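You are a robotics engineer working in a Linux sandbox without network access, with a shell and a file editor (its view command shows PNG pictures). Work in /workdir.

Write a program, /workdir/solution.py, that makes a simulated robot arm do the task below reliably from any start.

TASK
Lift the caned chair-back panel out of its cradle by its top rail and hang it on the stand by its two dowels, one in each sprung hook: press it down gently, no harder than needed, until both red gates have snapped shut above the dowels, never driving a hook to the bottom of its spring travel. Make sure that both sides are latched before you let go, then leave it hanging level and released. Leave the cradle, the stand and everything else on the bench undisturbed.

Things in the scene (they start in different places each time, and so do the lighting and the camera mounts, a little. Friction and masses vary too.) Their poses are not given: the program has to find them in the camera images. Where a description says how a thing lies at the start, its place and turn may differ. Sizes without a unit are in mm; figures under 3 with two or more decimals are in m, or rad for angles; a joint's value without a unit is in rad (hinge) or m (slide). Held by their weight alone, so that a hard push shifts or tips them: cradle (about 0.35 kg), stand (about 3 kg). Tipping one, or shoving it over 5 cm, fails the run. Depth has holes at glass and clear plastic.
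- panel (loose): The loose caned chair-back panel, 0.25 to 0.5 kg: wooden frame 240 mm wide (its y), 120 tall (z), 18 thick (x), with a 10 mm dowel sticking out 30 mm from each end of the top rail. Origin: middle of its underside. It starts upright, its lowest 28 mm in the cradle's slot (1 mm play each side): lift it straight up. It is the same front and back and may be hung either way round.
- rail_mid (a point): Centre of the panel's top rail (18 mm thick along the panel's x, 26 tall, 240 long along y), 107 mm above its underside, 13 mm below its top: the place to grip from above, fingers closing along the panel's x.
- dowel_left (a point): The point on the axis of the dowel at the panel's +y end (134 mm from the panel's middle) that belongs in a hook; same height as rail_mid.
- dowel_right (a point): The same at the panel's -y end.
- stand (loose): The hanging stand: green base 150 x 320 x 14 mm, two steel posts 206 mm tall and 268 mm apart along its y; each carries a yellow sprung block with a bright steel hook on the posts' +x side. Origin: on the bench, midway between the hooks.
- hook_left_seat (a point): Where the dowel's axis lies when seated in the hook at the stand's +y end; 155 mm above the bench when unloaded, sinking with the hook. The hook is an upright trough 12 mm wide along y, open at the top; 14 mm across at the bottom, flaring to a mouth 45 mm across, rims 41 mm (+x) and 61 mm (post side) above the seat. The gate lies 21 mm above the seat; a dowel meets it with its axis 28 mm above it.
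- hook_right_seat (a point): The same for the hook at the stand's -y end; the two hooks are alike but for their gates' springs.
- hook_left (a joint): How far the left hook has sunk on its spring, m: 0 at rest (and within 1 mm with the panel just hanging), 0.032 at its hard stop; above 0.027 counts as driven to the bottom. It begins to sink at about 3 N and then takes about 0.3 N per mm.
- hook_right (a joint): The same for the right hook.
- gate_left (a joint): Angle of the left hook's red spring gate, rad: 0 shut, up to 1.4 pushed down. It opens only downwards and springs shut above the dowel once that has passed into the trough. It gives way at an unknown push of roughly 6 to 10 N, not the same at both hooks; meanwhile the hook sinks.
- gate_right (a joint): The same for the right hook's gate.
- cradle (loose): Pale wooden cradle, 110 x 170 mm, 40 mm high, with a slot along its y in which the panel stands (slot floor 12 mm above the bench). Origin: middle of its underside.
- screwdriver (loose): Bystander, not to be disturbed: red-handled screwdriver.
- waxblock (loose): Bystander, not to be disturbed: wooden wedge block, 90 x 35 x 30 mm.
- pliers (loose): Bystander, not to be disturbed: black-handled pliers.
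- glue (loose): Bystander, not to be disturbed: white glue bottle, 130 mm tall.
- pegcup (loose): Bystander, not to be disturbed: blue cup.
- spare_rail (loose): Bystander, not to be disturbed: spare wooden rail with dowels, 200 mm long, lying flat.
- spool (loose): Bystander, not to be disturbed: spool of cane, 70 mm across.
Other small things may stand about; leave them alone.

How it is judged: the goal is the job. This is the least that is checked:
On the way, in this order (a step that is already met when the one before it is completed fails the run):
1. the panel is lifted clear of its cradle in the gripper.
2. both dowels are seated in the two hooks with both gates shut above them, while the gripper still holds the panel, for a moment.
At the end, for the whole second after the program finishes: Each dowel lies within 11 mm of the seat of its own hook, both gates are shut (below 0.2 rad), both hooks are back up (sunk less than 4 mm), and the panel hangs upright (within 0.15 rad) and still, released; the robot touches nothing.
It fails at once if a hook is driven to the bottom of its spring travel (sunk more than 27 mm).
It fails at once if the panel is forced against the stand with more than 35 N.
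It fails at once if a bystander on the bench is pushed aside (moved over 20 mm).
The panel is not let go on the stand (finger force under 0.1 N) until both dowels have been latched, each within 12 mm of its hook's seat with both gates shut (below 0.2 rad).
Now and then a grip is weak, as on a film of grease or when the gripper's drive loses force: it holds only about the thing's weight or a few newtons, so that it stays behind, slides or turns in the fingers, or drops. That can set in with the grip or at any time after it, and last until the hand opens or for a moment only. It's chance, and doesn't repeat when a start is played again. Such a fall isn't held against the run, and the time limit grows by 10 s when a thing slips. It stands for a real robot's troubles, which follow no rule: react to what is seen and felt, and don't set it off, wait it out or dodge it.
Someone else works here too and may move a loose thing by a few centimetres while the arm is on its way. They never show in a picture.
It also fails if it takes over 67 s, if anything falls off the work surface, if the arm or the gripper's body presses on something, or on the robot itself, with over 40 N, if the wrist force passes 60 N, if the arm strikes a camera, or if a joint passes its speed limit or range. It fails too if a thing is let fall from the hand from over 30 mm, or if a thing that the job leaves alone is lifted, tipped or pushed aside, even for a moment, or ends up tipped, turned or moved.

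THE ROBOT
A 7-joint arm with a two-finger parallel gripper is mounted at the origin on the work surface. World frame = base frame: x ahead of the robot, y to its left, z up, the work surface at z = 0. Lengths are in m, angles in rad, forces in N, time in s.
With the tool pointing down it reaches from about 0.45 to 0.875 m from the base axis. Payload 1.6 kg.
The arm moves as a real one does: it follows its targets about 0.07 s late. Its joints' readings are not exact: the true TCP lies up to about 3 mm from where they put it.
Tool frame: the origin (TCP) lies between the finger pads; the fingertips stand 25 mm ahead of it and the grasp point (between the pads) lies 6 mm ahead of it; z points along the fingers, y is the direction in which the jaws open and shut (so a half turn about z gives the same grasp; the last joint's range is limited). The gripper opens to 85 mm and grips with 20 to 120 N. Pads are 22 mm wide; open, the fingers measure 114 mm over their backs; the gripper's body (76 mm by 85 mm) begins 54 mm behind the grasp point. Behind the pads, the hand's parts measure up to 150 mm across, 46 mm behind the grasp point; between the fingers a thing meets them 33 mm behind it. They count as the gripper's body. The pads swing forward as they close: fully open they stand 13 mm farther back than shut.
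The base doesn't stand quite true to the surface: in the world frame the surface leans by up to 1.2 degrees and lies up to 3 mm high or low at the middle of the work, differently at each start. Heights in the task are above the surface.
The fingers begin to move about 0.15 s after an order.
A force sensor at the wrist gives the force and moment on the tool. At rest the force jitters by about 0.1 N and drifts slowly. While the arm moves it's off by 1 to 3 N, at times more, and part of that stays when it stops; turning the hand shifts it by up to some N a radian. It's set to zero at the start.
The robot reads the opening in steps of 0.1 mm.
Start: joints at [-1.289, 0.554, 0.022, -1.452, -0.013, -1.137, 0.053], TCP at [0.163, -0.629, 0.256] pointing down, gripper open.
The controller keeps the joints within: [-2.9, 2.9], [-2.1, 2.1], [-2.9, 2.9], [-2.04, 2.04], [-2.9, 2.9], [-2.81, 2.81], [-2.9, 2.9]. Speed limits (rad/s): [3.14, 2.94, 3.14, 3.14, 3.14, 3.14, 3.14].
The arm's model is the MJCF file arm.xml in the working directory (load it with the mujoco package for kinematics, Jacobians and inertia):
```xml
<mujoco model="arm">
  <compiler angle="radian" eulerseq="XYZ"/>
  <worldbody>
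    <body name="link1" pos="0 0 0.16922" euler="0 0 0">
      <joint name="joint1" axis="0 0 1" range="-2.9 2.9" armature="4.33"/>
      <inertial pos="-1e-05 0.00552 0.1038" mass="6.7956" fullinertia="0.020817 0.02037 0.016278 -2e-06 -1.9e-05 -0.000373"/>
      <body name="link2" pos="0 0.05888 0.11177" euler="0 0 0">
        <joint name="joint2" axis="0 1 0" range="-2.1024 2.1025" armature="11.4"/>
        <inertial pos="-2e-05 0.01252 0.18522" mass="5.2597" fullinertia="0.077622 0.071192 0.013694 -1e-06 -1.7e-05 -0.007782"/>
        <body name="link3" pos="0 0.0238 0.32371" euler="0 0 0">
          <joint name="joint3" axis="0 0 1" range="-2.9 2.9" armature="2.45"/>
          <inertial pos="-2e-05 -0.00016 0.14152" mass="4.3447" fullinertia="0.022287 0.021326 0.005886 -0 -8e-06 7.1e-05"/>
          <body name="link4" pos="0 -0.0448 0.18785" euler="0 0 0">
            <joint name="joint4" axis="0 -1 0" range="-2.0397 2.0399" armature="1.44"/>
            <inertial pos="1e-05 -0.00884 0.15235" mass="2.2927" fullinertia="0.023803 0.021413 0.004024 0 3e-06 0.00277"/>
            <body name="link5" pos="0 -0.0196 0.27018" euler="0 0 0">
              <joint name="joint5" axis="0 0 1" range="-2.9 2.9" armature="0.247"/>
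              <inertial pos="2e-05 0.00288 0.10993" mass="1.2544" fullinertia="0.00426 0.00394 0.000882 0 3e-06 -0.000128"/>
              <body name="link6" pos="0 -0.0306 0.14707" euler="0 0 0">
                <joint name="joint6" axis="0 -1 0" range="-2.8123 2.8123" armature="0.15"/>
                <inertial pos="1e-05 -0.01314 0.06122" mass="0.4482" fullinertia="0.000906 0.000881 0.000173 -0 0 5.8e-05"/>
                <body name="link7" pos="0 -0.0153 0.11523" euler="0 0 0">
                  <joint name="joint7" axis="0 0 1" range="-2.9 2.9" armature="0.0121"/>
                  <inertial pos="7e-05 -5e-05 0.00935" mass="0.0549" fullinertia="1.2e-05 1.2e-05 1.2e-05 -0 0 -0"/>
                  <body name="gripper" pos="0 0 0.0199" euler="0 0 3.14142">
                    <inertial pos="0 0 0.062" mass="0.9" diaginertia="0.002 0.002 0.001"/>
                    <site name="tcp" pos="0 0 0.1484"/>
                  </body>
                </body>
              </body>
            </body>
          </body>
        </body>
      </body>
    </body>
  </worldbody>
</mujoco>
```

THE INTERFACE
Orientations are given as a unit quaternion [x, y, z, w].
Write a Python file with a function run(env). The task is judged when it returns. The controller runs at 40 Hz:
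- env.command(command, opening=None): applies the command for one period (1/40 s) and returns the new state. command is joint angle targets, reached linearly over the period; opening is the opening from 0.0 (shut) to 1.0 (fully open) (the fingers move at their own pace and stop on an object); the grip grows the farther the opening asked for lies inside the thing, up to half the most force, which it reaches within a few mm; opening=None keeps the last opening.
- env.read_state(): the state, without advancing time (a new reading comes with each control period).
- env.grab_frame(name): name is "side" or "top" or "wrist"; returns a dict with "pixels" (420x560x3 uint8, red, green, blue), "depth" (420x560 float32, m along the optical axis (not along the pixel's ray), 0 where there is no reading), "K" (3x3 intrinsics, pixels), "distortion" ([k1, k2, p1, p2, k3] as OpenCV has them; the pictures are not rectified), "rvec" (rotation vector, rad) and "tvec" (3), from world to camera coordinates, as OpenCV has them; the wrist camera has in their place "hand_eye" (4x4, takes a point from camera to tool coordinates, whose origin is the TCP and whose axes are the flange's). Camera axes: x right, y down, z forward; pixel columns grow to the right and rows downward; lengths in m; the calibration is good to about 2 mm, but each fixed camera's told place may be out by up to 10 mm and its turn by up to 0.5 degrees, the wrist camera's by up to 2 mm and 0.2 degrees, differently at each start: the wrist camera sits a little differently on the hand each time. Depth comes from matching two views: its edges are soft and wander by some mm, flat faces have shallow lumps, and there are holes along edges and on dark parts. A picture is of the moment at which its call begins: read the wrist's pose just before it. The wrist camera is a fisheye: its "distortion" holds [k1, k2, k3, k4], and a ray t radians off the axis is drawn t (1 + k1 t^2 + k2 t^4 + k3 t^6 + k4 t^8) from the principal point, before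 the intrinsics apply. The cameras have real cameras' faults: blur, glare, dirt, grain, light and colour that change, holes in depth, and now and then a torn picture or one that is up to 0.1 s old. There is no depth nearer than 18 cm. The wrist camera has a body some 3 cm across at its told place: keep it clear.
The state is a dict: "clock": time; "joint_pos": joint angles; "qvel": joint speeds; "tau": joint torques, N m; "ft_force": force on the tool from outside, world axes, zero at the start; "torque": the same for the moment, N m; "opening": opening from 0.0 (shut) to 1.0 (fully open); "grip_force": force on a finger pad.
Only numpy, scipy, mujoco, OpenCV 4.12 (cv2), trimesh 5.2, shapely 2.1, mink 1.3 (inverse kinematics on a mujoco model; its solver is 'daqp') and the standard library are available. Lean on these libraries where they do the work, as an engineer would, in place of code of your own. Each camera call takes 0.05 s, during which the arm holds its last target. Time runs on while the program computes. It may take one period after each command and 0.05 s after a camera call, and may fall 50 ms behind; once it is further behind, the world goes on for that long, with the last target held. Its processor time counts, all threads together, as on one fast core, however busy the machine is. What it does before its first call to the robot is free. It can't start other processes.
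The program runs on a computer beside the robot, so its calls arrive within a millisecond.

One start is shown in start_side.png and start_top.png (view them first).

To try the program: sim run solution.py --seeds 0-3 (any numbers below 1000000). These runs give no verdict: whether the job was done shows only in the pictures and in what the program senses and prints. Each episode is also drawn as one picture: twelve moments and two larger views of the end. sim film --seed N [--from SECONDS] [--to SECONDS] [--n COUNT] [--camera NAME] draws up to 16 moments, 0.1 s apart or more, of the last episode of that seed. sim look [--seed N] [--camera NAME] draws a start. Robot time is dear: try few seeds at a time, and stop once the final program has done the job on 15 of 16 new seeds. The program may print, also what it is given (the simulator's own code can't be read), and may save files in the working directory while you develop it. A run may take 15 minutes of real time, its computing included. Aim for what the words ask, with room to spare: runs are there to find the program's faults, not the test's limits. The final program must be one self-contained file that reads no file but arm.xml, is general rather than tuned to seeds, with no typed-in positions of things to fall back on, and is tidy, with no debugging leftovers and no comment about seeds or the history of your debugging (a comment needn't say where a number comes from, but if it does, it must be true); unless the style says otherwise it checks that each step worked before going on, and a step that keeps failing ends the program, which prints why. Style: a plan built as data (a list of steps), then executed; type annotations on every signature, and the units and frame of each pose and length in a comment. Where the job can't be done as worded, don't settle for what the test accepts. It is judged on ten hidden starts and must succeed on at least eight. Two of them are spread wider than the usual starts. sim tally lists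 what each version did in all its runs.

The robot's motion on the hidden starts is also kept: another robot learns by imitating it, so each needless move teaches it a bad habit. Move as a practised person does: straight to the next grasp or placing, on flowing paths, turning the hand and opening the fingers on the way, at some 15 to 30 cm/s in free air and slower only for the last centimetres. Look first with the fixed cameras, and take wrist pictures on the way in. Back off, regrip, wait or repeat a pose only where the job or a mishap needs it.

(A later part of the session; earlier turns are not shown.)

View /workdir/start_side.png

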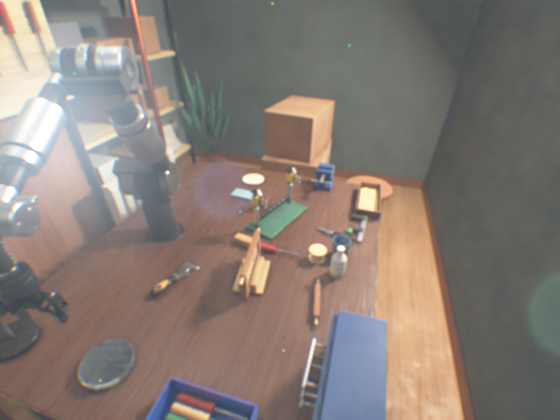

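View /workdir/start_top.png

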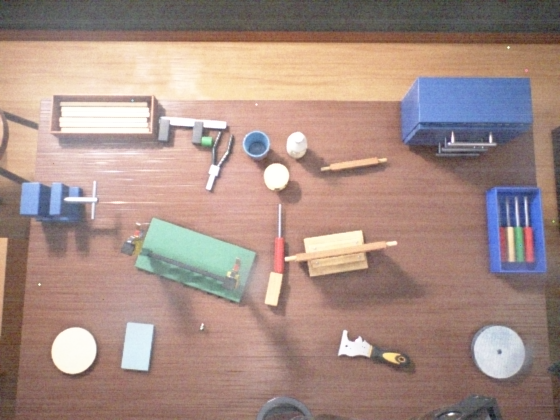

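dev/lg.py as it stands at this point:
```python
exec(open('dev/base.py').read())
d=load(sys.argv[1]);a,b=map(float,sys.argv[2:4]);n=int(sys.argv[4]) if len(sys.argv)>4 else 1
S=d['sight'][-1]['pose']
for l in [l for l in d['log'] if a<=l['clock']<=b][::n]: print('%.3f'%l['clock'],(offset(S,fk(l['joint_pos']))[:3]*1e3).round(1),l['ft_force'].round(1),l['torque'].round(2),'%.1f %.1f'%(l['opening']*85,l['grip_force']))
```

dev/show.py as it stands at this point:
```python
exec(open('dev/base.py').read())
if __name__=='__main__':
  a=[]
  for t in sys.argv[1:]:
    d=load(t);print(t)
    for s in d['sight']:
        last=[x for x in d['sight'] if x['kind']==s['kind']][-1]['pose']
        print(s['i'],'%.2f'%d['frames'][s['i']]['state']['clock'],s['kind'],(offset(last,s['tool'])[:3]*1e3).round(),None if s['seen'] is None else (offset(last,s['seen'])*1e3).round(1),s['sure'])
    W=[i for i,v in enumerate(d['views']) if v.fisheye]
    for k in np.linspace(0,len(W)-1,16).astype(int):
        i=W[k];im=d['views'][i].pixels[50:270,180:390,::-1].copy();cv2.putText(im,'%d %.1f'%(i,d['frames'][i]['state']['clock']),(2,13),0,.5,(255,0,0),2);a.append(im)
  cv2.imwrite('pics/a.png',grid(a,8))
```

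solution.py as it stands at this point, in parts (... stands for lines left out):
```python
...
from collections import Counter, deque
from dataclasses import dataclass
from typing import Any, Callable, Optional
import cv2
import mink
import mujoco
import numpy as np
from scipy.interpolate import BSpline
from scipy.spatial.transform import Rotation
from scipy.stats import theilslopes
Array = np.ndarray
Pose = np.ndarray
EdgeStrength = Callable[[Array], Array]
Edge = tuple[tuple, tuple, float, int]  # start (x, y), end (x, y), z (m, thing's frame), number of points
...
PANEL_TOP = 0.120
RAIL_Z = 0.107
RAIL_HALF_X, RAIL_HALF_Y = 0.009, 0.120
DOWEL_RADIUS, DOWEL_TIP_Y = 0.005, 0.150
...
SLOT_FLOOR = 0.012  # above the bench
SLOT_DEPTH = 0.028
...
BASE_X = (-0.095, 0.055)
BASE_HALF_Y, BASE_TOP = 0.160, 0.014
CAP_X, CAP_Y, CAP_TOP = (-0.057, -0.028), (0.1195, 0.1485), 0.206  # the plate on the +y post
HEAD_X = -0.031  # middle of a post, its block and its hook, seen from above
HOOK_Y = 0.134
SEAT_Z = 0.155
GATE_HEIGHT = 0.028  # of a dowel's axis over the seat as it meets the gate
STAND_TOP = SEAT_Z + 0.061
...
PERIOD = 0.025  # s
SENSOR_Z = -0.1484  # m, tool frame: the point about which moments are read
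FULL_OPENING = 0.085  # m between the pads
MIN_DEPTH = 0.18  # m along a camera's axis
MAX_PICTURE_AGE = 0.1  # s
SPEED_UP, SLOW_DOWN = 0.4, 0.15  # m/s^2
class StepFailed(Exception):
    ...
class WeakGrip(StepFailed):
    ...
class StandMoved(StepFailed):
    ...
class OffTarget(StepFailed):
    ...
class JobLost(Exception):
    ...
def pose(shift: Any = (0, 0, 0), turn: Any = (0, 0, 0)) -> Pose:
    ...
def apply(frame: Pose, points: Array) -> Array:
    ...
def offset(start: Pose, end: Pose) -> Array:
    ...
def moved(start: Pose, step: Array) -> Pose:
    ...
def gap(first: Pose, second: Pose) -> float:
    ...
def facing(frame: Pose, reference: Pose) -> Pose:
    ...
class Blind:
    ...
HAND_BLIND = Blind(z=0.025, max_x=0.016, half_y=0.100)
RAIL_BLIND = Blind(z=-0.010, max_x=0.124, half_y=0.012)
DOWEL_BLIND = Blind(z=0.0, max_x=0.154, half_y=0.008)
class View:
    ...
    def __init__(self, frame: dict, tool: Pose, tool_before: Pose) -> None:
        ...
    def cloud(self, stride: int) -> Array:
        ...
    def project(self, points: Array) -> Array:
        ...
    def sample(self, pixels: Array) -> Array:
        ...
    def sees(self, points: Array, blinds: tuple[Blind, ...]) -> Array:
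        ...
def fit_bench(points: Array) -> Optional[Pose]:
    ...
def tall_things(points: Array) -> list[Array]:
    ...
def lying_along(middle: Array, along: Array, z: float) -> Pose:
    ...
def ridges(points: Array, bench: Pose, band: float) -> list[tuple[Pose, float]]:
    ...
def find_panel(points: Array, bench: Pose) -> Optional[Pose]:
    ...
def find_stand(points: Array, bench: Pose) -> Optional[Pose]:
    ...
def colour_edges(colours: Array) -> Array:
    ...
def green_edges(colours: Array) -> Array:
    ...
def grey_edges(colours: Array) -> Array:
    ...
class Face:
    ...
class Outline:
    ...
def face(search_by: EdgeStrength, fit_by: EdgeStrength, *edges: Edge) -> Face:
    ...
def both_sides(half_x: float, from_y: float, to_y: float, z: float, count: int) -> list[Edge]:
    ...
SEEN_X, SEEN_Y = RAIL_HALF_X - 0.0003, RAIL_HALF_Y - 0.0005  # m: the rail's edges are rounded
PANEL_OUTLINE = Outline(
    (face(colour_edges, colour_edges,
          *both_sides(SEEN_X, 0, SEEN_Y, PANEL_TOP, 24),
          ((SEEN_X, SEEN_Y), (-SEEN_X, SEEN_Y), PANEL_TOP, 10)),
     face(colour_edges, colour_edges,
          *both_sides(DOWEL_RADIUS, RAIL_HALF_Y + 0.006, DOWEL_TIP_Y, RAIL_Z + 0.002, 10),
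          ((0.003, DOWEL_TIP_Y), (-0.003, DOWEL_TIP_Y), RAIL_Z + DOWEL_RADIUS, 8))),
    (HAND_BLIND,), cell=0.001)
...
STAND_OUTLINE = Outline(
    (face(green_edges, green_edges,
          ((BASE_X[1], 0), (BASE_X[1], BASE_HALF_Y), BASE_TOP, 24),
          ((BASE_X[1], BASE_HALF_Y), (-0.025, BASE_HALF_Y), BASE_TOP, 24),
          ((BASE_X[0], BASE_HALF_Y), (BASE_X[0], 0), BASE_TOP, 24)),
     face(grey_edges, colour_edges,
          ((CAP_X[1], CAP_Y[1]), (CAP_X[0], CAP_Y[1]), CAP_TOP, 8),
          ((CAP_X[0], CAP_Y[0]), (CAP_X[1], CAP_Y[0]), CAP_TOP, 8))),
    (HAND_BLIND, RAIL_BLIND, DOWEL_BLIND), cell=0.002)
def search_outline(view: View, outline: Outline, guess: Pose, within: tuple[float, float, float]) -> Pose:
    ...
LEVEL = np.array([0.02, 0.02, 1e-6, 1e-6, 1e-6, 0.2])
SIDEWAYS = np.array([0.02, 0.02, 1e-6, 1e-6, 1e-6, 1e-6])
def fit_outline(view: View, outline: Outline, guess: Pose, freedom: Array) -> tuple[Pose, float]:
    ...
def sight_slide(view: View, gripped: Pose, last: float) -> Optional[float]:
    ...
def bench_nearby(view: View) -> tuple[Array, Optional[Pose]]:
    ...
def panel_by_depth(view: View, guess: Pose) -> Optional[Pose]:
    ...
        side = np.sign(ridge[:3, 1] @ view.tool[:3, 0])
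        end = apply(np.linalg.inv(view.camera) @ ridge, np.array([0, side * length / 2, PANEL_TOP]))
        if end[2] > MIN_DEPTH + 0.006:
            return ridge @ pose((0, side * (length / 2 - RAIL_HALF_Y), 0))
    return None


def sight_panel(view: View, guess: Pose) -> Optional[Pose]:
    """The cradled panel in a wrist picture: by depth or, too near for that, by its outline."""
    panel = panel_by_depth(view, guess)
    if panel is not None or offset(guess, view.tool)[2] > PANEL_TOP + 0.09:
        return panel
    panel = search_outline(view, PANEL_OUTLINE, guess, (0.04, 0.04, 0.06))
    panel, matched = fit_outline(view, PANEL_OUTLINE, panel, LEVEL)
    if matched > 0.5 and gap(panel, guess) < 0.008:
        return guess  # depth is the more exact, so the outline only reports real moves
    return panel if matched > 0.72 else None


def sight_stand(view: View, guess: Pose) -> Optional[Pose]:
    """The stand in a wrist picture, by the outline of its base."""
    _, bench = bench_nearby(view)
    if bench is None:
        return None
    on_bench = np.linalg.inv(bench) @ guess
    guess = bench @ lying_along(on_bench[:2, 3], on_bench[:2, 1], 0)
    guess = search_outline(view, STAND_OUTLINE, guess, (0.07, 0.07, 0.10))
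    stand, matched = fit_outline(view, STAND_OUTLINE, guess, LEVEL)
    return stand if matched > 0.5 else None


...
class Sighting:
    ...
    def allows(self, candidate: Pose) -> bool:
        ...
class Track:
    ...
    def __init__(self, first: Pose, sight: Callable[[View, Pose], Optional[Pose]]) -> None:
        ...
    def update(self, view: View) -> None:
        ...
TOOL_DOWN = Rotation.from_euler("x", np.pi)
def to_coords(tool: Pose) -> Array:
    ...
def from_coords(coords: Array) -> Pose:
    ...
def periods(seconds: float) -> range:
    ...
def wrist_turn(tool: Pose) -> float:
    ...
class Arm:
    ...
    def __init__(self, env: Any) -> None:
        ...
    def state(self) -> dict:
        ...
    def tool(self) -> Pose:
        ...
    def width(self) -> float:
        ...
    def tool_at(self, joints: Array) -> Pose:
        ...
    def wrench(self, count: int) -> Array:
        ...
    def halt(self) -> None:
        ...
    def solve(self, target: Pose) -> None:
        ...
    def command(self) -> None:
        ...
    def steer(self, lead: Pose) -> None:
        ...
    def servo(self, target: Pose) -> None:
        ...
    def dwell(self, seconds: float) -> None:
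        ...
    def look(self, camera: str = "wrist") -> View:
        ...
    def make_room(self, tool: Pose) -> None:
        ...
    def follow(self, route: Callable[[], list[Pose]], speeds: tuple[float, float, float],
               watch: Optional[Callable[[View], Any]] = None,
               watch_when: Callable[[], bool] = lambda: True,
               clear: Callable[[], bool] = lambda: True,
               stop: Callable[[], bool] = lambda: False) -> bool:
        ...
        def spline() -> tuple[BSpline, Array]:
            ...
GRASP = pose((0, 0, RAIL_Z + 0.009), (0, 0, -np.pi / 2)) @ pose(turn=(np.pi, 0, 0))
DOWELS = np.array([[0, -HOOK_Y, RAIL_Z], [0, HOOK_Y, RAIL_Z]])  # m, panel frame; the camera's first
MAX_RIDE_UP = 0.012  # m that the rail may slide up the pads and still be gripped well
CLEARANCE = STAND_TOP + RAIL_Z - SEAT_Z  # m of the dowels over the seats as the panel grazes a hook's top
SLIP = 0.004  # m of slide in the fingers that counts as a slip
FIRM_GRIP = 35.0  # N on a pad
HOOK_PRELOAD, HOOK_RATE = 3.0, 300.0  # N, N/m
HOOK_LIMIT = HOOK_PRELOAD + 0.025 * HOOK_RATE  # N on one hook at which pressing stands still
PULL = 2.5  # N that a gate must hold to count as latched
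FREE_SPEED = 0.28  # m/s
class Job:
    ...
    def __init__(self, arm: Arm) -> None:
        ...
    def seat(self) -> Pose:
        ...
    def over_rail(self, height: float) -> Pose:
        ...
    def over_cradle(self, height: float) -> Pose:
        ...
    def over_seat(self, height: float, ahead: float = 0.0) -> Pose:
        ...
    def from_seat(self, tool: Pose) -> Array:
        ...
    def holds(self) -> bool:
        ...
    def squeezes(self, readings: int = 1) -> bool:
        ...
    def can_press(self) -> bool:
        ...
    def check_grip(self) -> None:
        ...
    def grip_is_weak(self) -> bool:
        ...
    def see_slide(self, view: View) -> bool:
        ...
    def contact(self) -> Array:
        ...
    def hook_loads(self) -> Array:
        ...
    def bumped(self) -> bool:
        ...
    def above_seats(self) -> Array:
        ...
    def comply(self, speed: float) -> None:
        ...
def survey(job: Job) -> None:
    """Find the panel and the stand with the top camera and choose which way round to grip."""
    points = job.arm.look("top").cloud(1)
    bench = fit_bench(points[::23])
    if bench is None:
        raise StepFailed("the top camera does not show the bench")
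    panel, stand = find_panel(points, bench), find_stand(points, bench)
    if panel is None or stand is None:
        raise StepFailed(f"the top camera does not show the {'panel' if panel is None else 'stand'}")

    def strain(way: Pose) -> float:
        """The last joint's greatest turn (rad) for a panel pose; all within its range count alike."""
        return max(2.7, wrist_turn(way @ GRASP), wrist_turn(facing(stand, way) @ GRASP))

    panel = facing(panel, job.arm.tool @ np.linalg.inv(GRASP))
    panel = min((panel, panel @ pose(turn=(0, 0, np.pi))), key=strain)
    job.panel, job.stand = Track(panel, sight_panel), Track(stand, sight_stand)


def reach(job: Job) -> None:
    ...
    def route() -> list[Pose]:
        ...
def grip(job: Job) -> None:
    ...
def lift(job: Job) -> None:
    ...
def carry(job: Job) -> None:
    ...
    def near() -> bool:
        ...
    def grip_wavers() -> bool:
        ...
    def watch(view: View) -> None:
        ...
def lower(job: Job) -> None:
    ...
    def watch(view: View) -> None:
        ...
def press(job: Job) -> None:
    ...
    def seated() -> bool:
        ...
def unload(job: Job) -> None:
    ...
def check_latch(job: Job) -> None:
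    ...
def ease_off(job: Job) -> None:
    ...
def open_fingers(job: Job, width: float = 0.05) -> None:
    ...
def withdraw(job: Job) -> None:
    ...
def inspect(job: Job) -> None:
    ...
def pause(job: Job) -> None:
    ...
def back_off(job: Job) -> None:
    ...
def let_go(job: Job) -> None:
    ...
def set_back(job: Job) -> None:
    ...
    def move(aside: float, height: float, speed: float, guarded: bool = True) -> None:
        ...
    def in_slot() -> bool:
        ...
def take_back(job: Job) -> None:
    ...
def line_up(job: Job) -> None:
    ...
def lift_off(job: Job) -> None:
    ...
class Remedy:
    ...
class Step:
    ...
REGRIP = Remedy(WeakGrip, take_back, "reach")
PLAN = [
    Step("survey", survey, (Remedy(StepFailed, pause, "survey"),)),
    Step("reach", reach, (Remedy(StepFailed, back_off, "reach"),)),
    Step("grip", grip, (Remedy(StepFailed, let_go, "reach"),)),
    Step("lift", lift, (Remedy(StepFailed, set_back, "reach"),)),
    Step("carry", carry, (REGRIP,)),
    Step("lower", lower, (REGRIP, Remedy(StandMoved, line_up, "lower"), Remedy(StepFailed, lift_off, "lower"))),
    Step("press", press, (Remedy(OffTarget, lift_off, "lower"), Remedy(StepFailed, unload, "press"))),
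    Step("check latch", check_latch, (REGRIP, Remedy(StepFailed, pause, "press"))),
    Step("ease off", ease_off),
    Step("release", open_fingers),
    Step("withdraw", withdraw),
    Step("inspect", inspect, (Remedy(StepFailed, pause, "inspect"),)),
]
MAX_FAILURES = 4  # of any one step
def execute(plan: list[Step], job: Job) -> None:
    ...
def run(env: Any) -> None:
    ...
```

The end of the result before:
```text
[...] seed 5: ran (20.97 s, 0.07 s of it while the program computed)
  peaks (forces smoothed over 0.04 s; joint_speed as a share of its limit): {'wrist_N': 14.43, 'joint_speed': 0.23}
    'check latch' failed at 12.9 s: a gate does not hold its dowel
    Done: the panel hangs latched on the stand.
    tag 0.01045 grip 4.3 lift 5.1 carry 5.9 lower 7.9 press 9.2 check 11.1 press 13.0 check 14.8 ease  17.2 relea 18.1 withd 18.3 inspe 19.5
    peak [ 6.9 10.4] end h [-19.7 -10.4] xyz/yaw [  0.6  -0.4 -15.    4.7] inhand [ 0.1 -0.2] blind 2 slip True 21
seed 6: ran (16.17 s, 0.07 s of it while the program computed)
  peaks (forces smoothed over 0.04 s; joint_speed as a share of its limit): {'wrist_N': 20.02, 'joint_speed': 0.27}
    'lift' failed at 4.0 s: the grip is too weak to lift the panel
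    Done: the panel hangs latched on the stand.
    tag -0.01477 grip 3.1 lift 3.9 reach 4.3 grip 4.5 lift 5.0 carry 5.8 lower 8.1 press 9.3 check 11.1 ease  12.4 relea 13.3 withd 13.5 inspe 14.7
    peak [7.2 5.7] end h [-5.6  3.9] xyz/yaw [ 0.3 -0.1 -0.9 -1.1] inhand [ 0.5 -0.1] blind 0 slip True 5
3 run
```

```bash
cd /workdir; export OMP_NUM_THREADS=1; cat > dev/t10.py <<'E'
exec(open('dev/base.py').read())
import glob
rows=[]
for t in('0.02392','0.02193','0.01177'):
    d=load(t);L=d['log'];p=np.array([fk(l['joint_pos'])[:3,3] for l in L]);c=np.array([l['clock'] for l in L]);v=np.linalg.norm(np.diff(p,axis=0),axis=1)/np.diff(c)
    im=np.full((300,1600,3),255,'u1');pl=lambda x,y,col:cv2.polylines(im,[np.c_[x,y].astype('i4')],False,col,1,cv2.LINE_AA)
    for y in(0,.1,.2,.3): im[int(290-y*800),:750]=200
    pl(c[1:]*50,290-v*800,(200,0,0));pl(1080+p[:,1]*480,290-p[:,2]*480,(0,0,200));pl(1490+p[:,1]*250,290-p[:,0]*250,(0,120,0));rows.append(im)
cv2.imwrite('pics/a.png',np.vstack(rows))
for f in sorted(glob.glob('data/run*')):
    d=load(f[9:-4])
    if 'n' not in d: continue
    S=[s for s in d['sight'] if s['kind']=='sight_stand'][-1]['pose'];v=[v for v in d['views'] if v.fisheye][-1];T=sight_stand(v,S)
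    P=[s for s in d['sight'] if s['kind']=='sight_panel' and s['sure']][1]['pose'];i,_,_,g=d['slide'][0];G=d['views'][i-1].tool@np.linalg.inv(g)
    print(f[9:-4],'stand',None if T is None else (offset(S,T)[[0,1,5]]*1e3).round(1),'panel at grip',(offset(P,G)[[0,1]]*1e3).round(1))
E
python dev/t10.py; sed -n '1,/^# -* motion/p' solution.py; awk 'length>120' solution.py
```

View /workdir/pics/a.png

```text
-0.00936 stand [ 0.1 -0.4  4.3] panel at grip [-0.2  0.2]
-0.01047 stand [-0.  -0.4  2. ] panel at grip [ 0.4 -1.4]
-0.01477 stand [ 0.  -0.9  1.7] panel at grip [-0.   0.6]
-0.01777 stand [ 0.  -0.2  3.4] panel at grip [ 1.3 -0.4]
-0.01919 stand [ 0.2  0.6 -1.5] panel at grip [ 0.3 -2.4]
0.00086 stand [-0.1 -0.3  1.3] panel at grip [ 1.1 -2.7]
0.00211 stand [ 0.3  1.1 -2.7] panel at grip [ 0.1 -0. ]
0.00798 stand [-0.1 -0.5  2.2] panel at grip [ 0.2 -0.2]
0.01045 stand [-0.1 -0.2  1.3] panel at grip [0.1 0.1]
0.01177 stand [-0.1 -0.4  0.3] panel at grip [ 0.8 -1.2]
0.01428 stand [-0.1 -0.5  4. ] panel at grip [ 0.8 -0.7]
0.01629 stand [ 0.2  0.1 -0.5] panel at grip [ 0.7 -2.3]
0.02122 stand [-0.2  0.   1.3] panel at grip [-0.  -0.1]
0.02193 stand [-0.1 -0.2  2.9] panel at grip [ 0.6 -1.4]
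0.02392 stand [-0.2 -0.2  2.3] panel at grip [-0.2  0.6]
0.02671 stand [-0.1 -0.3  1.1] panel at grip [ 1.2 -0.8]
"""Lift the chair-back panel out of its cradle and latch it into the stand's two hooks.

Units are m, rad, s and N throughout. A Pose is a 4x4 matrix that takes points from a
thing's own frame to the world (robot base) frame, unless its comment names another.
The job is the list PLAN at the end of the file, which run() executes.
"""
from collections import Counter, deque
from dataclasses import dataclass
from typing import Any, Callable, Optional

import cv2
import mink
import mujoco
import numpy as np
from scipy.interpolate import BSpline
from scipy.spatial.transform import Rotation
from scipy.stats import theilslopes

Array = np.ndarray
Pose = np.ndarray
EdgeStrength = Callable[[Array], Array]
Edge = tuple[tuple, tuple, float, int]  # start (x, y), end (x, y), z (m, thing's frame), number of points

# Panel, m in the panel frame.
PANEL_TOP = 0.120
RAIL_Z = 0.107
RAIL_HALF_X, RAIL_HALF_Y = 0.009, 0.120
DOWEL_RADIUS, DOWEL_TIP_Y = 0.005, 0.150

# Cradle, m.
SLOT_FLOOR = 0.012  # above the bench
SLOT_DEPTH = 0.028

# Stand, m in the stand frame. The x values and the caps' size were measured in pictures.
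BASE_X = (-0.095, 0.055)
BASE_HALF_Y, BASE_TOP = 0.160, 0.014
CAP_X, CAP_Y, CAP_TOP = (-0.057, -0.028), (0.1195, 0.1485), 0.206  # the plate on the +y post
HEAD_X = -0.031  # middle of a post, its block and its hook, seen from above
HOOK_Y = 0.134
SEAT_Z = 0.155
GATE_HEIGHT = 0.028  # of a dowel's axis over the seat as it meets the gate
STAND_TOP = SEAT_Z + 0.061

# Robot.
PERIOD = 0.025  # s
SENSOR_Z = -0.1484  # m, tool frame: the point about which moments are read
FULL_OPENING = 0.085  # m between the pads
MIN_DEPTH = 0.18  # m along a camera's axis
MAX_PICTURE_AGE = 0.1  # s
SPEED_UP, SLOW_DOWN = 0.4, 0.15  # m/s^2


class StepFailed(Exception):
    """A step's check showed that it did not work."""


class WeakGrip(StepFailed):
    """The panel is still held, but has to be gripped anew."""


class StandMoved(StepFailed):
    """The stand has been seen in a new place."""


class OffTarget(StepFailed):
    """The panel has felt that the hooks are not where they were taken to be."""


class JobLost(Exception):
    """Something has gone wrong that the plan cannot put right."""


# ---------------------------------------------------------------- geometry

def pose(shift: Any = (0, 0, 0), turn: Any = (0, 0, 0)) -> Pose:
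    """Pose from a translation (m) and a rotation vector (rad), both in the parent frame."""
    result = np.eye(4)
    result[:3, :3] = Rotation.from_rotvec(turn).as_matrix()
    result[:3, 3] = shift
    return result


def apply(frame: Pose, points: Array) -> Array:
    """Points (m) given in `frame`, expressed in its parent frame."""
    return points @ frame[:3, :3].T + frame[:3, 3]


def offset(start: Pose, end: Pose) -> Array:
    """Translation (m) and rotation vector (rad) that lead to `end`, in the frame `start`."""
    step = np.linalg.inv(start) @ end
    return np.r_[step[:3, 3], Rotation.from_matrix(step[:3, :3]).as_rotvec()]


def moved(start: Pose, step: Array) -> Pose:
    """The inverse of offset(): `start` moved by `step` (m, rad) in its own frame."""
    return start @ pose(step[:3], step[3:])


def gap(first: Pose, second: Pose) -> float:
    """How far two poses differ (m), a turn counting as the arc it gives at a hook."""
    step = offset(first, second)
    return float(np.linalg.norm(step[:3]) + HOOK_Y * np.linalg.norm(step[3:]))


def facing(frame: Pose, reference: Pose) -> Pose:
    """`frame`, or its half turn about z, whichever has its x nearer to the reference's."""
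    return frame if frame[:3, 0] @ reference[:3, 0] > 0 else frame @ pose(turn=(0, 0, np.pi))


# -------------------------------------------------------------- perception

@dataclass(frozen=True)
class Blind:
    """A rectangle that blocks the wrist camera's view; m, tool frame."""
    z: float
    max_x: float
    half_y: float


HAND_BLIND = Blind(z=0.025, max_x=0.016, half_y=0.100)
RAIL_BLIND = Blind(z=-0.010, max_x=0.124, half_y=0.012)
DOWEL_BLIND = Blind(z=0.0, max_x=0.154, half_y=0.008)


class View:
    """One picture with the camera's pose.

    `tool` is the TCP pose when it was asked for and `tool_before` the one MAX_PICTURE_AGE earlier.
    """

    def __init__(self, frame: dict, tool: Pose, tool_before: Pose) -> None:
        self.pixels, self.depth = frame["pixels"], frame["depth"]
        self.matrix = np.array(frame["K"], float)
        self.distortion = np.array(frame["distortion"], float)
        self.tool, self.tool_before = tool, tool_before
        self.fisheye = "hand_eye" in frame
        self.camera = (tool @ np.array(frame["hand_eye"]) if self.fisheye
                       else np.linalg.inv(pose(frame["tvec"], frame["rvec"])))

    def cloud(self, stride: int) -> Array:
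        """World points (m) of every stride-th pixel that has a depth."""
        rows, columns = (stride * index for index in np.nonzero(self.depth[::stride, ::stride]))
        undistort = cv2.fisheye.undistortPoints if self.fisheye else cv2.undistortPoints
        if not len(rows):
            return np.empty((0, 3))
        rays = undistort(np.c_[columns, rows][:, None].astype(float), self.matrix, self.distortion)[:, 0]
        points = np.c_[rays, np.ones(len(rays))] * self.depth[rows, columns, None]
        return apply(self.camera, points[np.abs(rays).max(axis=1) < 2.0])

    def project(self, points: Array) -> Array:
        """Wrist-picture pixels of world points (m)."""
        local = apply(np.linalg.inv(self.camera), points.reshape(-1, 3))
        rays = local[:, None, :2] / np.maximum(local[:, None, 2:], 1e-3)
        pixels = cv2.fisheye.distortPoints(rays, self.matrix, self.distortion)
        return pixels.reshape(*points.shape[:-1], 2)

    def sample(self, pixels: Array) -> Array:
        """Colours at a two-dimensional array of pixel positions."""
        return cv2.remap(self.pixels, pixels.astype(np.float32), None, cv2.INTER_LINEAR,
                         borderMode=cv2.BORDER_REPLICATE).astype(np.float32)

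    def sees(self, points: Array, blinds: tuple[Blind, ...]) -> Array:
        """Which world points (m) the wrist camera sees past the blinds."""
        to_tool = np.linalg.inv(self.tool)
        eye = apply(to_tool, self.camera[:3, 3])
        rays = apply(to_tool, points) - eye
        visible = np.ones(points.shape[:-1], bool)
        for blind in blinds:
            hit = eye + rays * (blind.z - eye[2]) / rays[..., 2:]
            visible &= (hit[..., 0] > blind.max_x) | (np.abs(hit[..., 1]) > blind.half_y)
        return visible


def fit_bench(points: Array) -> Optional[Pose]:
    """The bench's frame from world points (m): the world frame, raised and tilted onto it."""
    design = np.c_[points[:, :2], np.ones(len(points))]
    plane = np.zeros(3)
    for tolerance in (0.035, 0.015, 0.008, 0.005, 0.004):  # m
        near = np.abs(design @ plane - points[:, 2]) < tolerance
        if near.sum() < 200:
            return None
        plane = np.linalg.lstsq(design[near], points[near, 2], rcond=None)[0]
    return pose((0, 0, plane[2]), (plane[1], -plane[0], 0))


def tall_things(points: Array) -> list[Array]:
    """Points (m, bench frame) that stand over 85 mm high, grouped by the thing they lie on."""
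    cell, reach = 0.005, 1.2  # m
    points = points[(points[:, 2] > 0.085) & (points[:, 2] < 0.25)
                    & (np.abs(points[:, :2]).max(axis=1) < reach)]
    cells = tuple(((points[:, :2] + reach) / cell).astype(int).T)
    grid = np.zeros((round(2 * reach / cell) + 1,) * 2, np.uint8)
    grid[cells] = 1
    labels = cv2.connectedComponents(cv2.dilate(grid, np.ones((2, 2))))[1][cells]
    return [points[labels == label] for label in np.flatnonzero(np.bincount(labels) >= 30)]


def lying_along(middle: Array, along: Array, z: float) -> Pose:
    """Upright pose at `middle` and height `z` (m) with its y along `along`; bench frame."""
    return pose((*middle, z), (0, 0, np.arctan2(-along[0], along[1])))


def ridges(points: Array, bench: Pose, band: float) -> list[tuple[Pose, float]]:
    """Thin ridges among world points (m) within `band` (m) of the cradled panel's top.

    Each comes as the pose of a panel centred on it, and its length (m).
    """
    found = []
    for thing in tall_things(apply(np.linalg.inv(bench), points)):
        ridge = thing[np.abs(thing[:, 2] - SLOT_FLOOR - PANEL_TOP) < band, :2]
        if len(ridge) < max(30, 0.2 * len(thing)):
            continue
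        along, middle_mm = cv2.fitLine(ridge * 1000, cv2.DIST_HUBER, 9, 0.01, 0.001).reshape(2, 2)
        ridge = ridge - middle_mm / 1000
        on_line = np.abs(ridge @ (along[1], -along[0])) < 1.6 * RAIL_HALF_X
        if on_line.mean() > 0.7:
            ends = np.percentile(ridge[on_line] @ along, (0.5, 99.5))
            middle = middle_mm / 1000 + along * ends.mean()
            found.append((bench @ lying_along(middle, along, SLOT_FLOOR), float(np.ptp(ends))))
    return found


def find_panel(points: Array, bench: Pose) -> Optional[Pose]:
    """The cradled panel among the top camera's world points (m)."""
    return next((panel for panel, length in ridges(points, bench, 0.018) if 0.19 < length < 0.32), None)


def find_stand(points: Array, bench: Pose) -> Optional[Pose]:
    """The stand among world points (m): two tall heads as far apart as its hooks."""
    points = apply(np.linalg.inv(bench), points)
    heads = [thing[thing[:, 2] > SEAT_Z] for thing in tall_things(points)]
    heads = [head for head in heads if len(head) >= 20 and np.ptp(head[:, :2], axis=0).max() < 0.12]
    for index, first in enumerate(heads):
        for second in heads[:index]:
            ends = np.array([first[:, :2].mean(axis=0), second[:, :2].mean(axis=0)])
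            if abs(np.linalg.norm(ends[0] - ends[1]) - 2 * HOOK_Y) > 0.02:
                continue
            middle = lying_along(ends.mean(axis=0), ends[0] - ends[1], 0)
            x, _, z = apply(np.linalg.inv(middle), np.vstack([first, second])).T
            if np.cov(x, z)[0, 1] > 0:  # the hooks lie lower than the posts' tops
                middle = middle @ pose(turn=(0, 0, np.pi))
            return bench @ middle @ pose((-HEAD_X, 0, 0))
    return None


def colour_edges(colours: Array) -> Array:
    """Strength of the colour change along each row of RGB samples; 1 is a faint edge."""
    return np.linalg.norm(np.gradient(colours, axis=1), axis=-1) / (0.015 * (colours.mean() + 20))


def green_edges(colours: Array) -> Array:
    """How fast green gives way to brown along each row of RGB samples; 1 is a faint edge."""
    greenness = colours[..., 1] - 0.75 * colours[..., 0]
    return np.maximum(-np.gradient(greenness, axis=1), 0) / (0.01 * (colours.mean() + 20))


def grey_edges(colours: Array) -> Array:
    """How fast grey gives way to brown or yellow along each row of RGB samples; 1 is a faint edge."""
    greyness = np.log((colours[..., 2] + 15) / (colours[..., 0] + 15))
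    return np.maximum(-np.gradient(greyness, axis=1), 0) / 0.015


@dataclass(frozen=True)
class Face:
    """Edge points at about one height, with their outward normals; m, in the thing's frame."""
    points: Array
    normals: Array
    search_by: EdgeStrength
    fit_by: EdgeStrength


@dataclass(frozen=True)
class Outline:
    """The edges by which a thing is found in wrist pictures."""
    faces: tuple[Face, ...]
    blinds: tuple[Blind, ...]
    cell: float  # m, the grid on which it is searched for


def face(search_by: EdgeStrength, fit_by: EdgeStrength, *edges: Edge) -> Face:
    """A face from the edges of its +y half, which run anticlockwise and are mirrored to -y."""
    points, normals = [], []
    for start, end, z, count in edges:
        line = np.linspace((*start, z), (*end, z), count + 2)[1:-1]
        normal = np.cross(line[-1] - line[0], (0, 0, 1))
        points.extend(line)
        normals.extend([normal / np.linalg.norm(normal)] * count)
    points, normals = (np.vstack([half, np.array(half) * (1, -1, 1)]) for half in (points, normals))
    return Face(points, normals, search_by, fit_by)


def both_sides(half_x: float, from_y: float, to_y: float, z: float, count: int) -> list[Edge]:
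    """The two long edges of a bar along y (m, thing's frame)."""
    return [((half_x, from_y), (half_x, to_y), z, count), ((-half_x, to_y), (-half_x, from_y), z, count)]


SEEN_X, SEEN_Y = RAIL_HALF_X - 0.0003, RAIL_HALF_Y - 0.0005  # m: the rail's edges are rounded
PANEL_OUTLINE = Outline(
    (face(colour_edges, colour_edges,
          *both_sides(SEEN_X, 0, SEEN_Y, PANEL_TOP, 24),
          ((SEEN_X, SEEN_Y), (-SEEN_X, SEEN_Y), PANEL_TOP, 10)),
     face(colour_edges, colour_edges,
          *both_sides(DOWEL_RADIUS, RAIL_HALF_Y + 0.006, DOWEL_TIP_Y, RAIL_Z + 0.002, 10),
          ((0.003, DOWEL_TIP_Y), (-0.003, DOWEL_TIP_Y), RAIL_Z + DOWEL_RADIUS, 8))),
    (HAND_BLIND,), cell=0.001)
# Of the base's ends only the part ahead of the posts is used: the blocks hide the rest.
STAND_OUTLINE = Outline(
    (face(green_edges, green_edges,
          ((BASE_X[1], 0), (BASE_X[1], BASE_HALF_Y), BASE_TOP, 24),
          ((BASE_X[1], BASE_HALF_Y), (-0.025, BASE_HALF_Y), BASE_TOP, 24),
          ((BASE_X[0], BASE_HALF_Y), (BASE_X[0], 0), BASE_TOP, 24)),
     face(grey_edges, colour_edges,
          ((CAP_X[1], CAP_Y[1]), (CAP_X[0], CAP_Y[1]), CAP_TOP, 8),
          ((CAP_X[0], CAP_Y[0]), (CAP_X[1], CAP_Y[0]), CAP_TOP, 8))),
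    (HAND_BLIND, RAIL_BLIND, DOWEL_BLIND), cell=0.002)


def search_outline(view: View, outline: Outline, guess: Pose, within: tuple[float, float, float]) -> Pose:
    """The best match in plan views of the faces, `within` x, y (m) and yaw (rad) of `guess`."""
    reach = np.rint(np.array(within[:2]) / outline.cell).astype(int)
    yaws = np.linspace(-within[2], within[2], 2 * round(within[2] / 0.02) + 1)
    votes = np.zeros((len(yaws), 2 * reach[1] + 1, 2 * reach[0] + 1), np.float32)
    for part in outline.faces:
        cells = np.rint(part.points[:, :2] / outline.cell).astype(int)
        half = np.abs(cells).max(axis=0) + reach
        y, x = np.mgrid[-half[1]:half[1] + 1, -half[0]:half[0] + 1] * outline.cell
        world = apply(guess, np.dstack([x, y, np.full_like(x, part.points[:, 2].max())]))
        plan = cv2.GaussianBlur(view.sample(view.project(world)), (3, 3), 0.7)
        visible = view.sees(world, outline.blinds)
        quarters = np.rint(np.arctan2(part.normals[:, 1], part.normals[:, 0]) / (np.pi / 2)) % 4
        for quarter in np.unique(quarters).astype(int):
            strength = np.rot90(part.search_by(np.rot90(plan, quarter)), -quarter)
            evidence = np.where(visible, strength / (strength + 4), 0.25).astype(np.float32)
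            taps = (cells[quarters == quarter][::2] + half - reach).tolist()
            for yaw, tally in zip(yaws, votes):
                warp = cv2.getRotationMatrix2D(half.astype(float), np.degrees(yaw), 1)
                turned = cv2.warpAffine(evidence, warp, x.shape[::-1])
                for column, row in taps:
                    tally += turned[row:row + tally.shape[0], column:column + tally.shape[1]]
    best, row, column = np.unravel_index(votes.argmax(), votes.shape)
    return guess @ pose(turn=(0, 0, yaws[best])) @ pose((*(((column, row) - reach) * outline.cell), 0))


# How far a fit may move a pose along and about the thing's own x, y, z (m, rad).
LEVEL = np.array([0.02, 0.02, 1e-6, 1e-6, 1e-6, 0.2])
SIDEWAYS = np.array([0.02, 0.02, 1e-6, 1e-6, 1e-6, 1e-6])


def fit_outline(view: View, outline: Outline, guess: Pose, freedom: Array) -> tuple[Pose, float]:
    """Pull the outline onto the picture's nearest edges.

    Returns the pose and the share of visible points that lie on an edge, counted on the
    sides or on the ends, whichever is worse.
    """
    shown = [view.sees(apply(guess, part.points), outline.blinds) for part in outline.faces]
    points = np.vstack([part.points[mask] for part, mask in zip(outline.faces, shown)])
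    normals = np.vstack([part.normals[mask] for part, mask in zip(outline.faces, shown)])
    owner = np.repeat(np.arange(len(shown)), [mask.sum() for mask in shown])
    on_end = np.abs(normals[:, 1]) > 0.5
    if on_end.sum() < 10 or (~on_end).sum() < 25:
        return guess, 0.0
    found, nudge = guess, 1e-4  # m or rad
    for reach in (3.5, 2.5, 2.0):  # pixels
        pixels = view.project(apply(found, points))
        along = view.project(apply(found, points + nudge * np.cross((0, 0, 1), normals))) - pixels
        outward = along[:, ::-1] * (-1, 1) / np.linalg.norm(along, axis=1, keepdims=True)
        steps = np.arange(-reach, reach + 0.1, 0.5)
        colours = cv2.GaussianBlur(view.sample(pixels[:, None] + steps[:, None] * outward[:, None]), (5, 1), 1)
        strength = np.choose(owner[:, None], [part.fit_by(colours) for part in outline.faces])
        peak = strength[:, 1:-1].argmax(axis=1) + 1
        before, at, after = (strength[np.arange(len(peak)), peak + side] for side in (-1, 0, 1))
        miss = steps[peak] + 0.25 * np.clip((after - before) / np.maximum(2 * at - before - after, 1e-6), -1, 1)
        slopes = np.column_stack([
            ((view.project(apply(moved(found, nudge * axis), points)) - pixels) * outward).sum(axis=1) / nudge
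            for axis in np.eye(6)])
        step, so_far = np.zeros(6), offset(guess, found)
        for scale in (reach, reach / 2, 0.7, 0.5):  # pixels
            weight = np.minimum(at, 2) / np.sqrt(1 + ((miss - slopes @ step) / scale) ** 2)
            step = np.linalg.lstsq(np.vstack([slopes * weight[:, None], np.diag(1 / freedom)]),
                                   np.r_[miss * weight, -so_far / freedom], rcond=None)[0]
        found = moved(found, step)
    matched = (np.abs(miss - slopes @ step) < 0.9) & (at > 1)
    return found, float(min(matched[on_end].mean(), matched[~on_end].mean()))


def sight_slide(view: View, gripped: Pose, last: float) -> Optional[float]:
    """How far (m, panel z) the panel's end under the camera lies above the pose `gripped`.

    Of two slides that match about as well, the one nearer to `last` (m) is taken.
    """
    points = np.vstack([part.points for part in PANEL_OUTLINE.faces])
    normals = np.vstack([part.normals for part in PANEL_OUTLINE.faces])
    near = points[:, 1] < -0.07
    points, normals = points[near], normals[near]
    slides = np.arange(-0.036, 0.036, 0.0005)
    across = points[:, None] + normals[:, None] * np.array([-0.0007, 0, 0.0007])[:, None]
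    probes = across + (slides[:, None] * (0, 0, 1))[:, None, None]
    strength = colour_edges(view.sample(view.project(apply(gripped, probes.reshape(-1, 3, 3)))))[:, 1]
    evidence = (strength / (strength + 6)).reshape(len(slides), -1)
    on_end, on_dowel = normals[:, 1] < -0.5, points[:, 1] < -RAIL_HALF_Y
    match = np.cbrt(np.prod([evidence[:, group].mean(axis=1)
                             for group in (on_end & on_dowel, on_end & ~on_dowel, ~on_end)], axis=0))
    best = np.argmax(match - 3 * np.abs(slides - last))
    return float(slides[best]) if match[best] > max(0.42, 1.6 * np.median(match)) else None


def bench_nearby(view: View) -> tuple[Array, Optional[Pose]]:
    """A wrist picture's world points (m) near the hand, and the bench's frame fitted to them."""
    points = view.cloud(2)
    points = points[np.linalg.norm(points[:, :2] - view.tool[:2, 3], axis=1) < 0.4]
    return points, fit_bench(points[::5])


def panel_by_depth(view: View, guess: Pose) -> Optional[Pose]:
    """The cradled panel in the wrist's depth: its rail's line, and the end that the hand leaves free."""
    points, bench = bench_nearby(view)
    if bench is None:
        return None
    for ridge, length in ridges(points, bench, 0.005):
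        ridge = facing(ridge, guess)
        step = offset(ridge, guess)
        if length < 0.09 or abs(step[0]) > 0.08 or abs(step[5]) > 0.5:
            continue
        side = np.sign(ridge[:3, 1] @ view.tool[:3, 0])
        end = apply(np.linalg.inv(view.camera) @ ridge, np.array([0, side * length / 2, PANEL_TOP]))
        if end[2] > MIN_DEPTH + 0.006:
            return ridge @ pose((0, side * (length / 2 - RAIL_HALF_Y), 0))
    return None


def sight_panel(view: View, guess: Pose) -> Optional[Pose]:
    """The cradled panel in a wrist picture: by depth or, too near for that, by its outline."""
    panel = panel_by_depth(view, guess)
    if panel is not None or offset(guess, view.tool)[2] > PANEL_TOP + 0.09:
        return panel
    panel = search_outline(view, PANEL_OUTLINE, guess, (0.04, 0.04, 0.06))
    panel, matched = fit_outline(view, PANEL_OUTLINE, panel, LEVEL)
    if matched > 0.5 and gap(panel, guess) < 0.008:
        return guess  # depth is the more exact, so the outline only reports real moves
    return panel if matched > 0.72 else None


def sight_stand(view: View, guess: Pose) -> Optional[Pose]:
    """The stand in a wrist picture, by the outline of its base."""
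    _, bench = bench_nearby(view)
    if bench is None:
        return None
    on_bench = np.linalg.inv(bench) @ guess
    guess = bench @ lying_along(on_bench[:2, 3], on_bench[:2, 1], 0)
    guess = search_outline(view, STAND_OUTLINE, guess, (0.07, 0.07, 0.10))
    stand, matched = fit_outline(view, STAND_OUTLINE, guess, LEVEL)
    return stand if matched > 0.5 else None


@dataclass(frozen=True)
class Sighting:
    """A thing's pose if the picture was fresh, and if it was as old as a picture can be."""
    fresh: Pose
    stale: Pose

    def allows(self, candidate: Pose) -> bool:
        """Whether some age of the picture puts the thing within 4 mm of `candidate`."""
        arcs = np.repeat((1, HOOK_Y), 3)
        span, miss = offset(self.fresh, self.stale) * arcs, offset(self.fresh, candidate) * arcs
        age = np.clip(miss @ span / (span @ span + 1e-12), 0, 1)
        return bool(np.linalg.norm(miss - age * span) < 0.004)


class Track:
    """A thing's pose from successive sightings; it is `sure` while the last has another to back it."""

    def __init__(self, first: Pose, sight: Callable[[View, Pose], Optional[Pose]]) -> None:
        self.pose, self.sight = first, sight
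        self.recent: deque[Sighting] = deque(maxlen=2)
        self.sure = False

    def update(self, view: View) -> None:
        """Take in one wrist picture."""
        seen = self.sight(view, self.pose)
        if seen is None:
            return
        new = Sighting(seen, view.tool_before @ np.linalg.inv(view.tool) @ seen)
        backed = ([seen for old in self.recent if old.allows(seen)]
                  or [old.fresh for old in self.recent if new.allows(old.fresh)])
        if backed:
            share = 0.6 if self.sure and gap(self.pose, backed[-1]) < 0.003 else 1.0
            self.pose = moved(self.pose, share * offset(self.pose, backed[-1]))
        elif not self.recent and gap(self.pose, seen) < 0.035:
            self.pose = seen
        self.sure = bool(backed)
        self.recent.append(new)


# ------------------------------------------------------------------ motion
```

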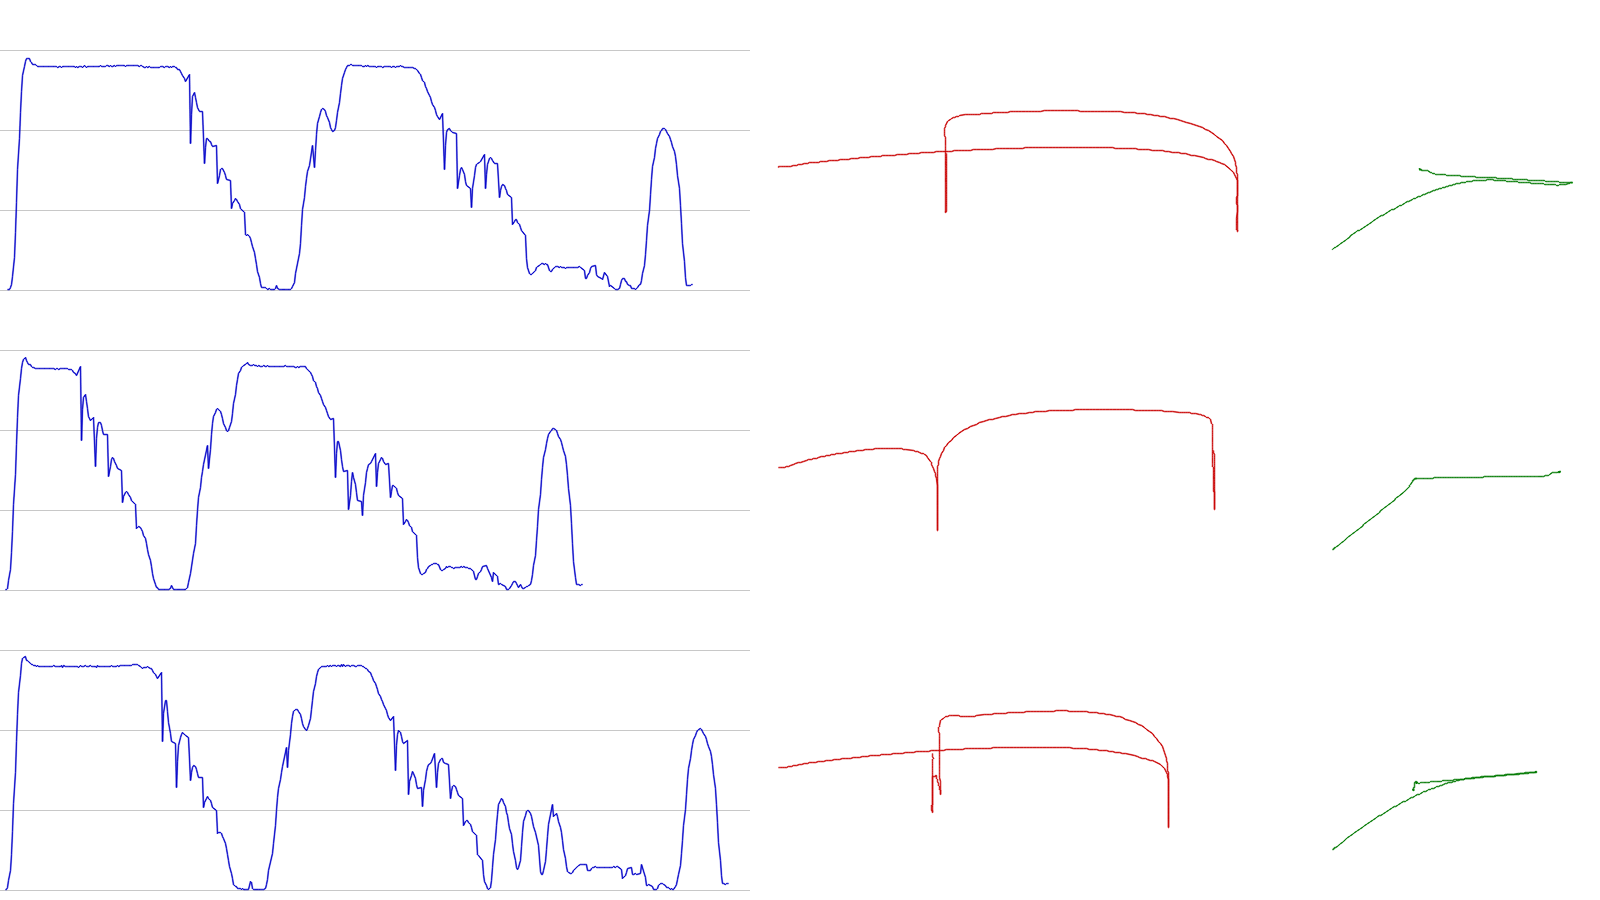

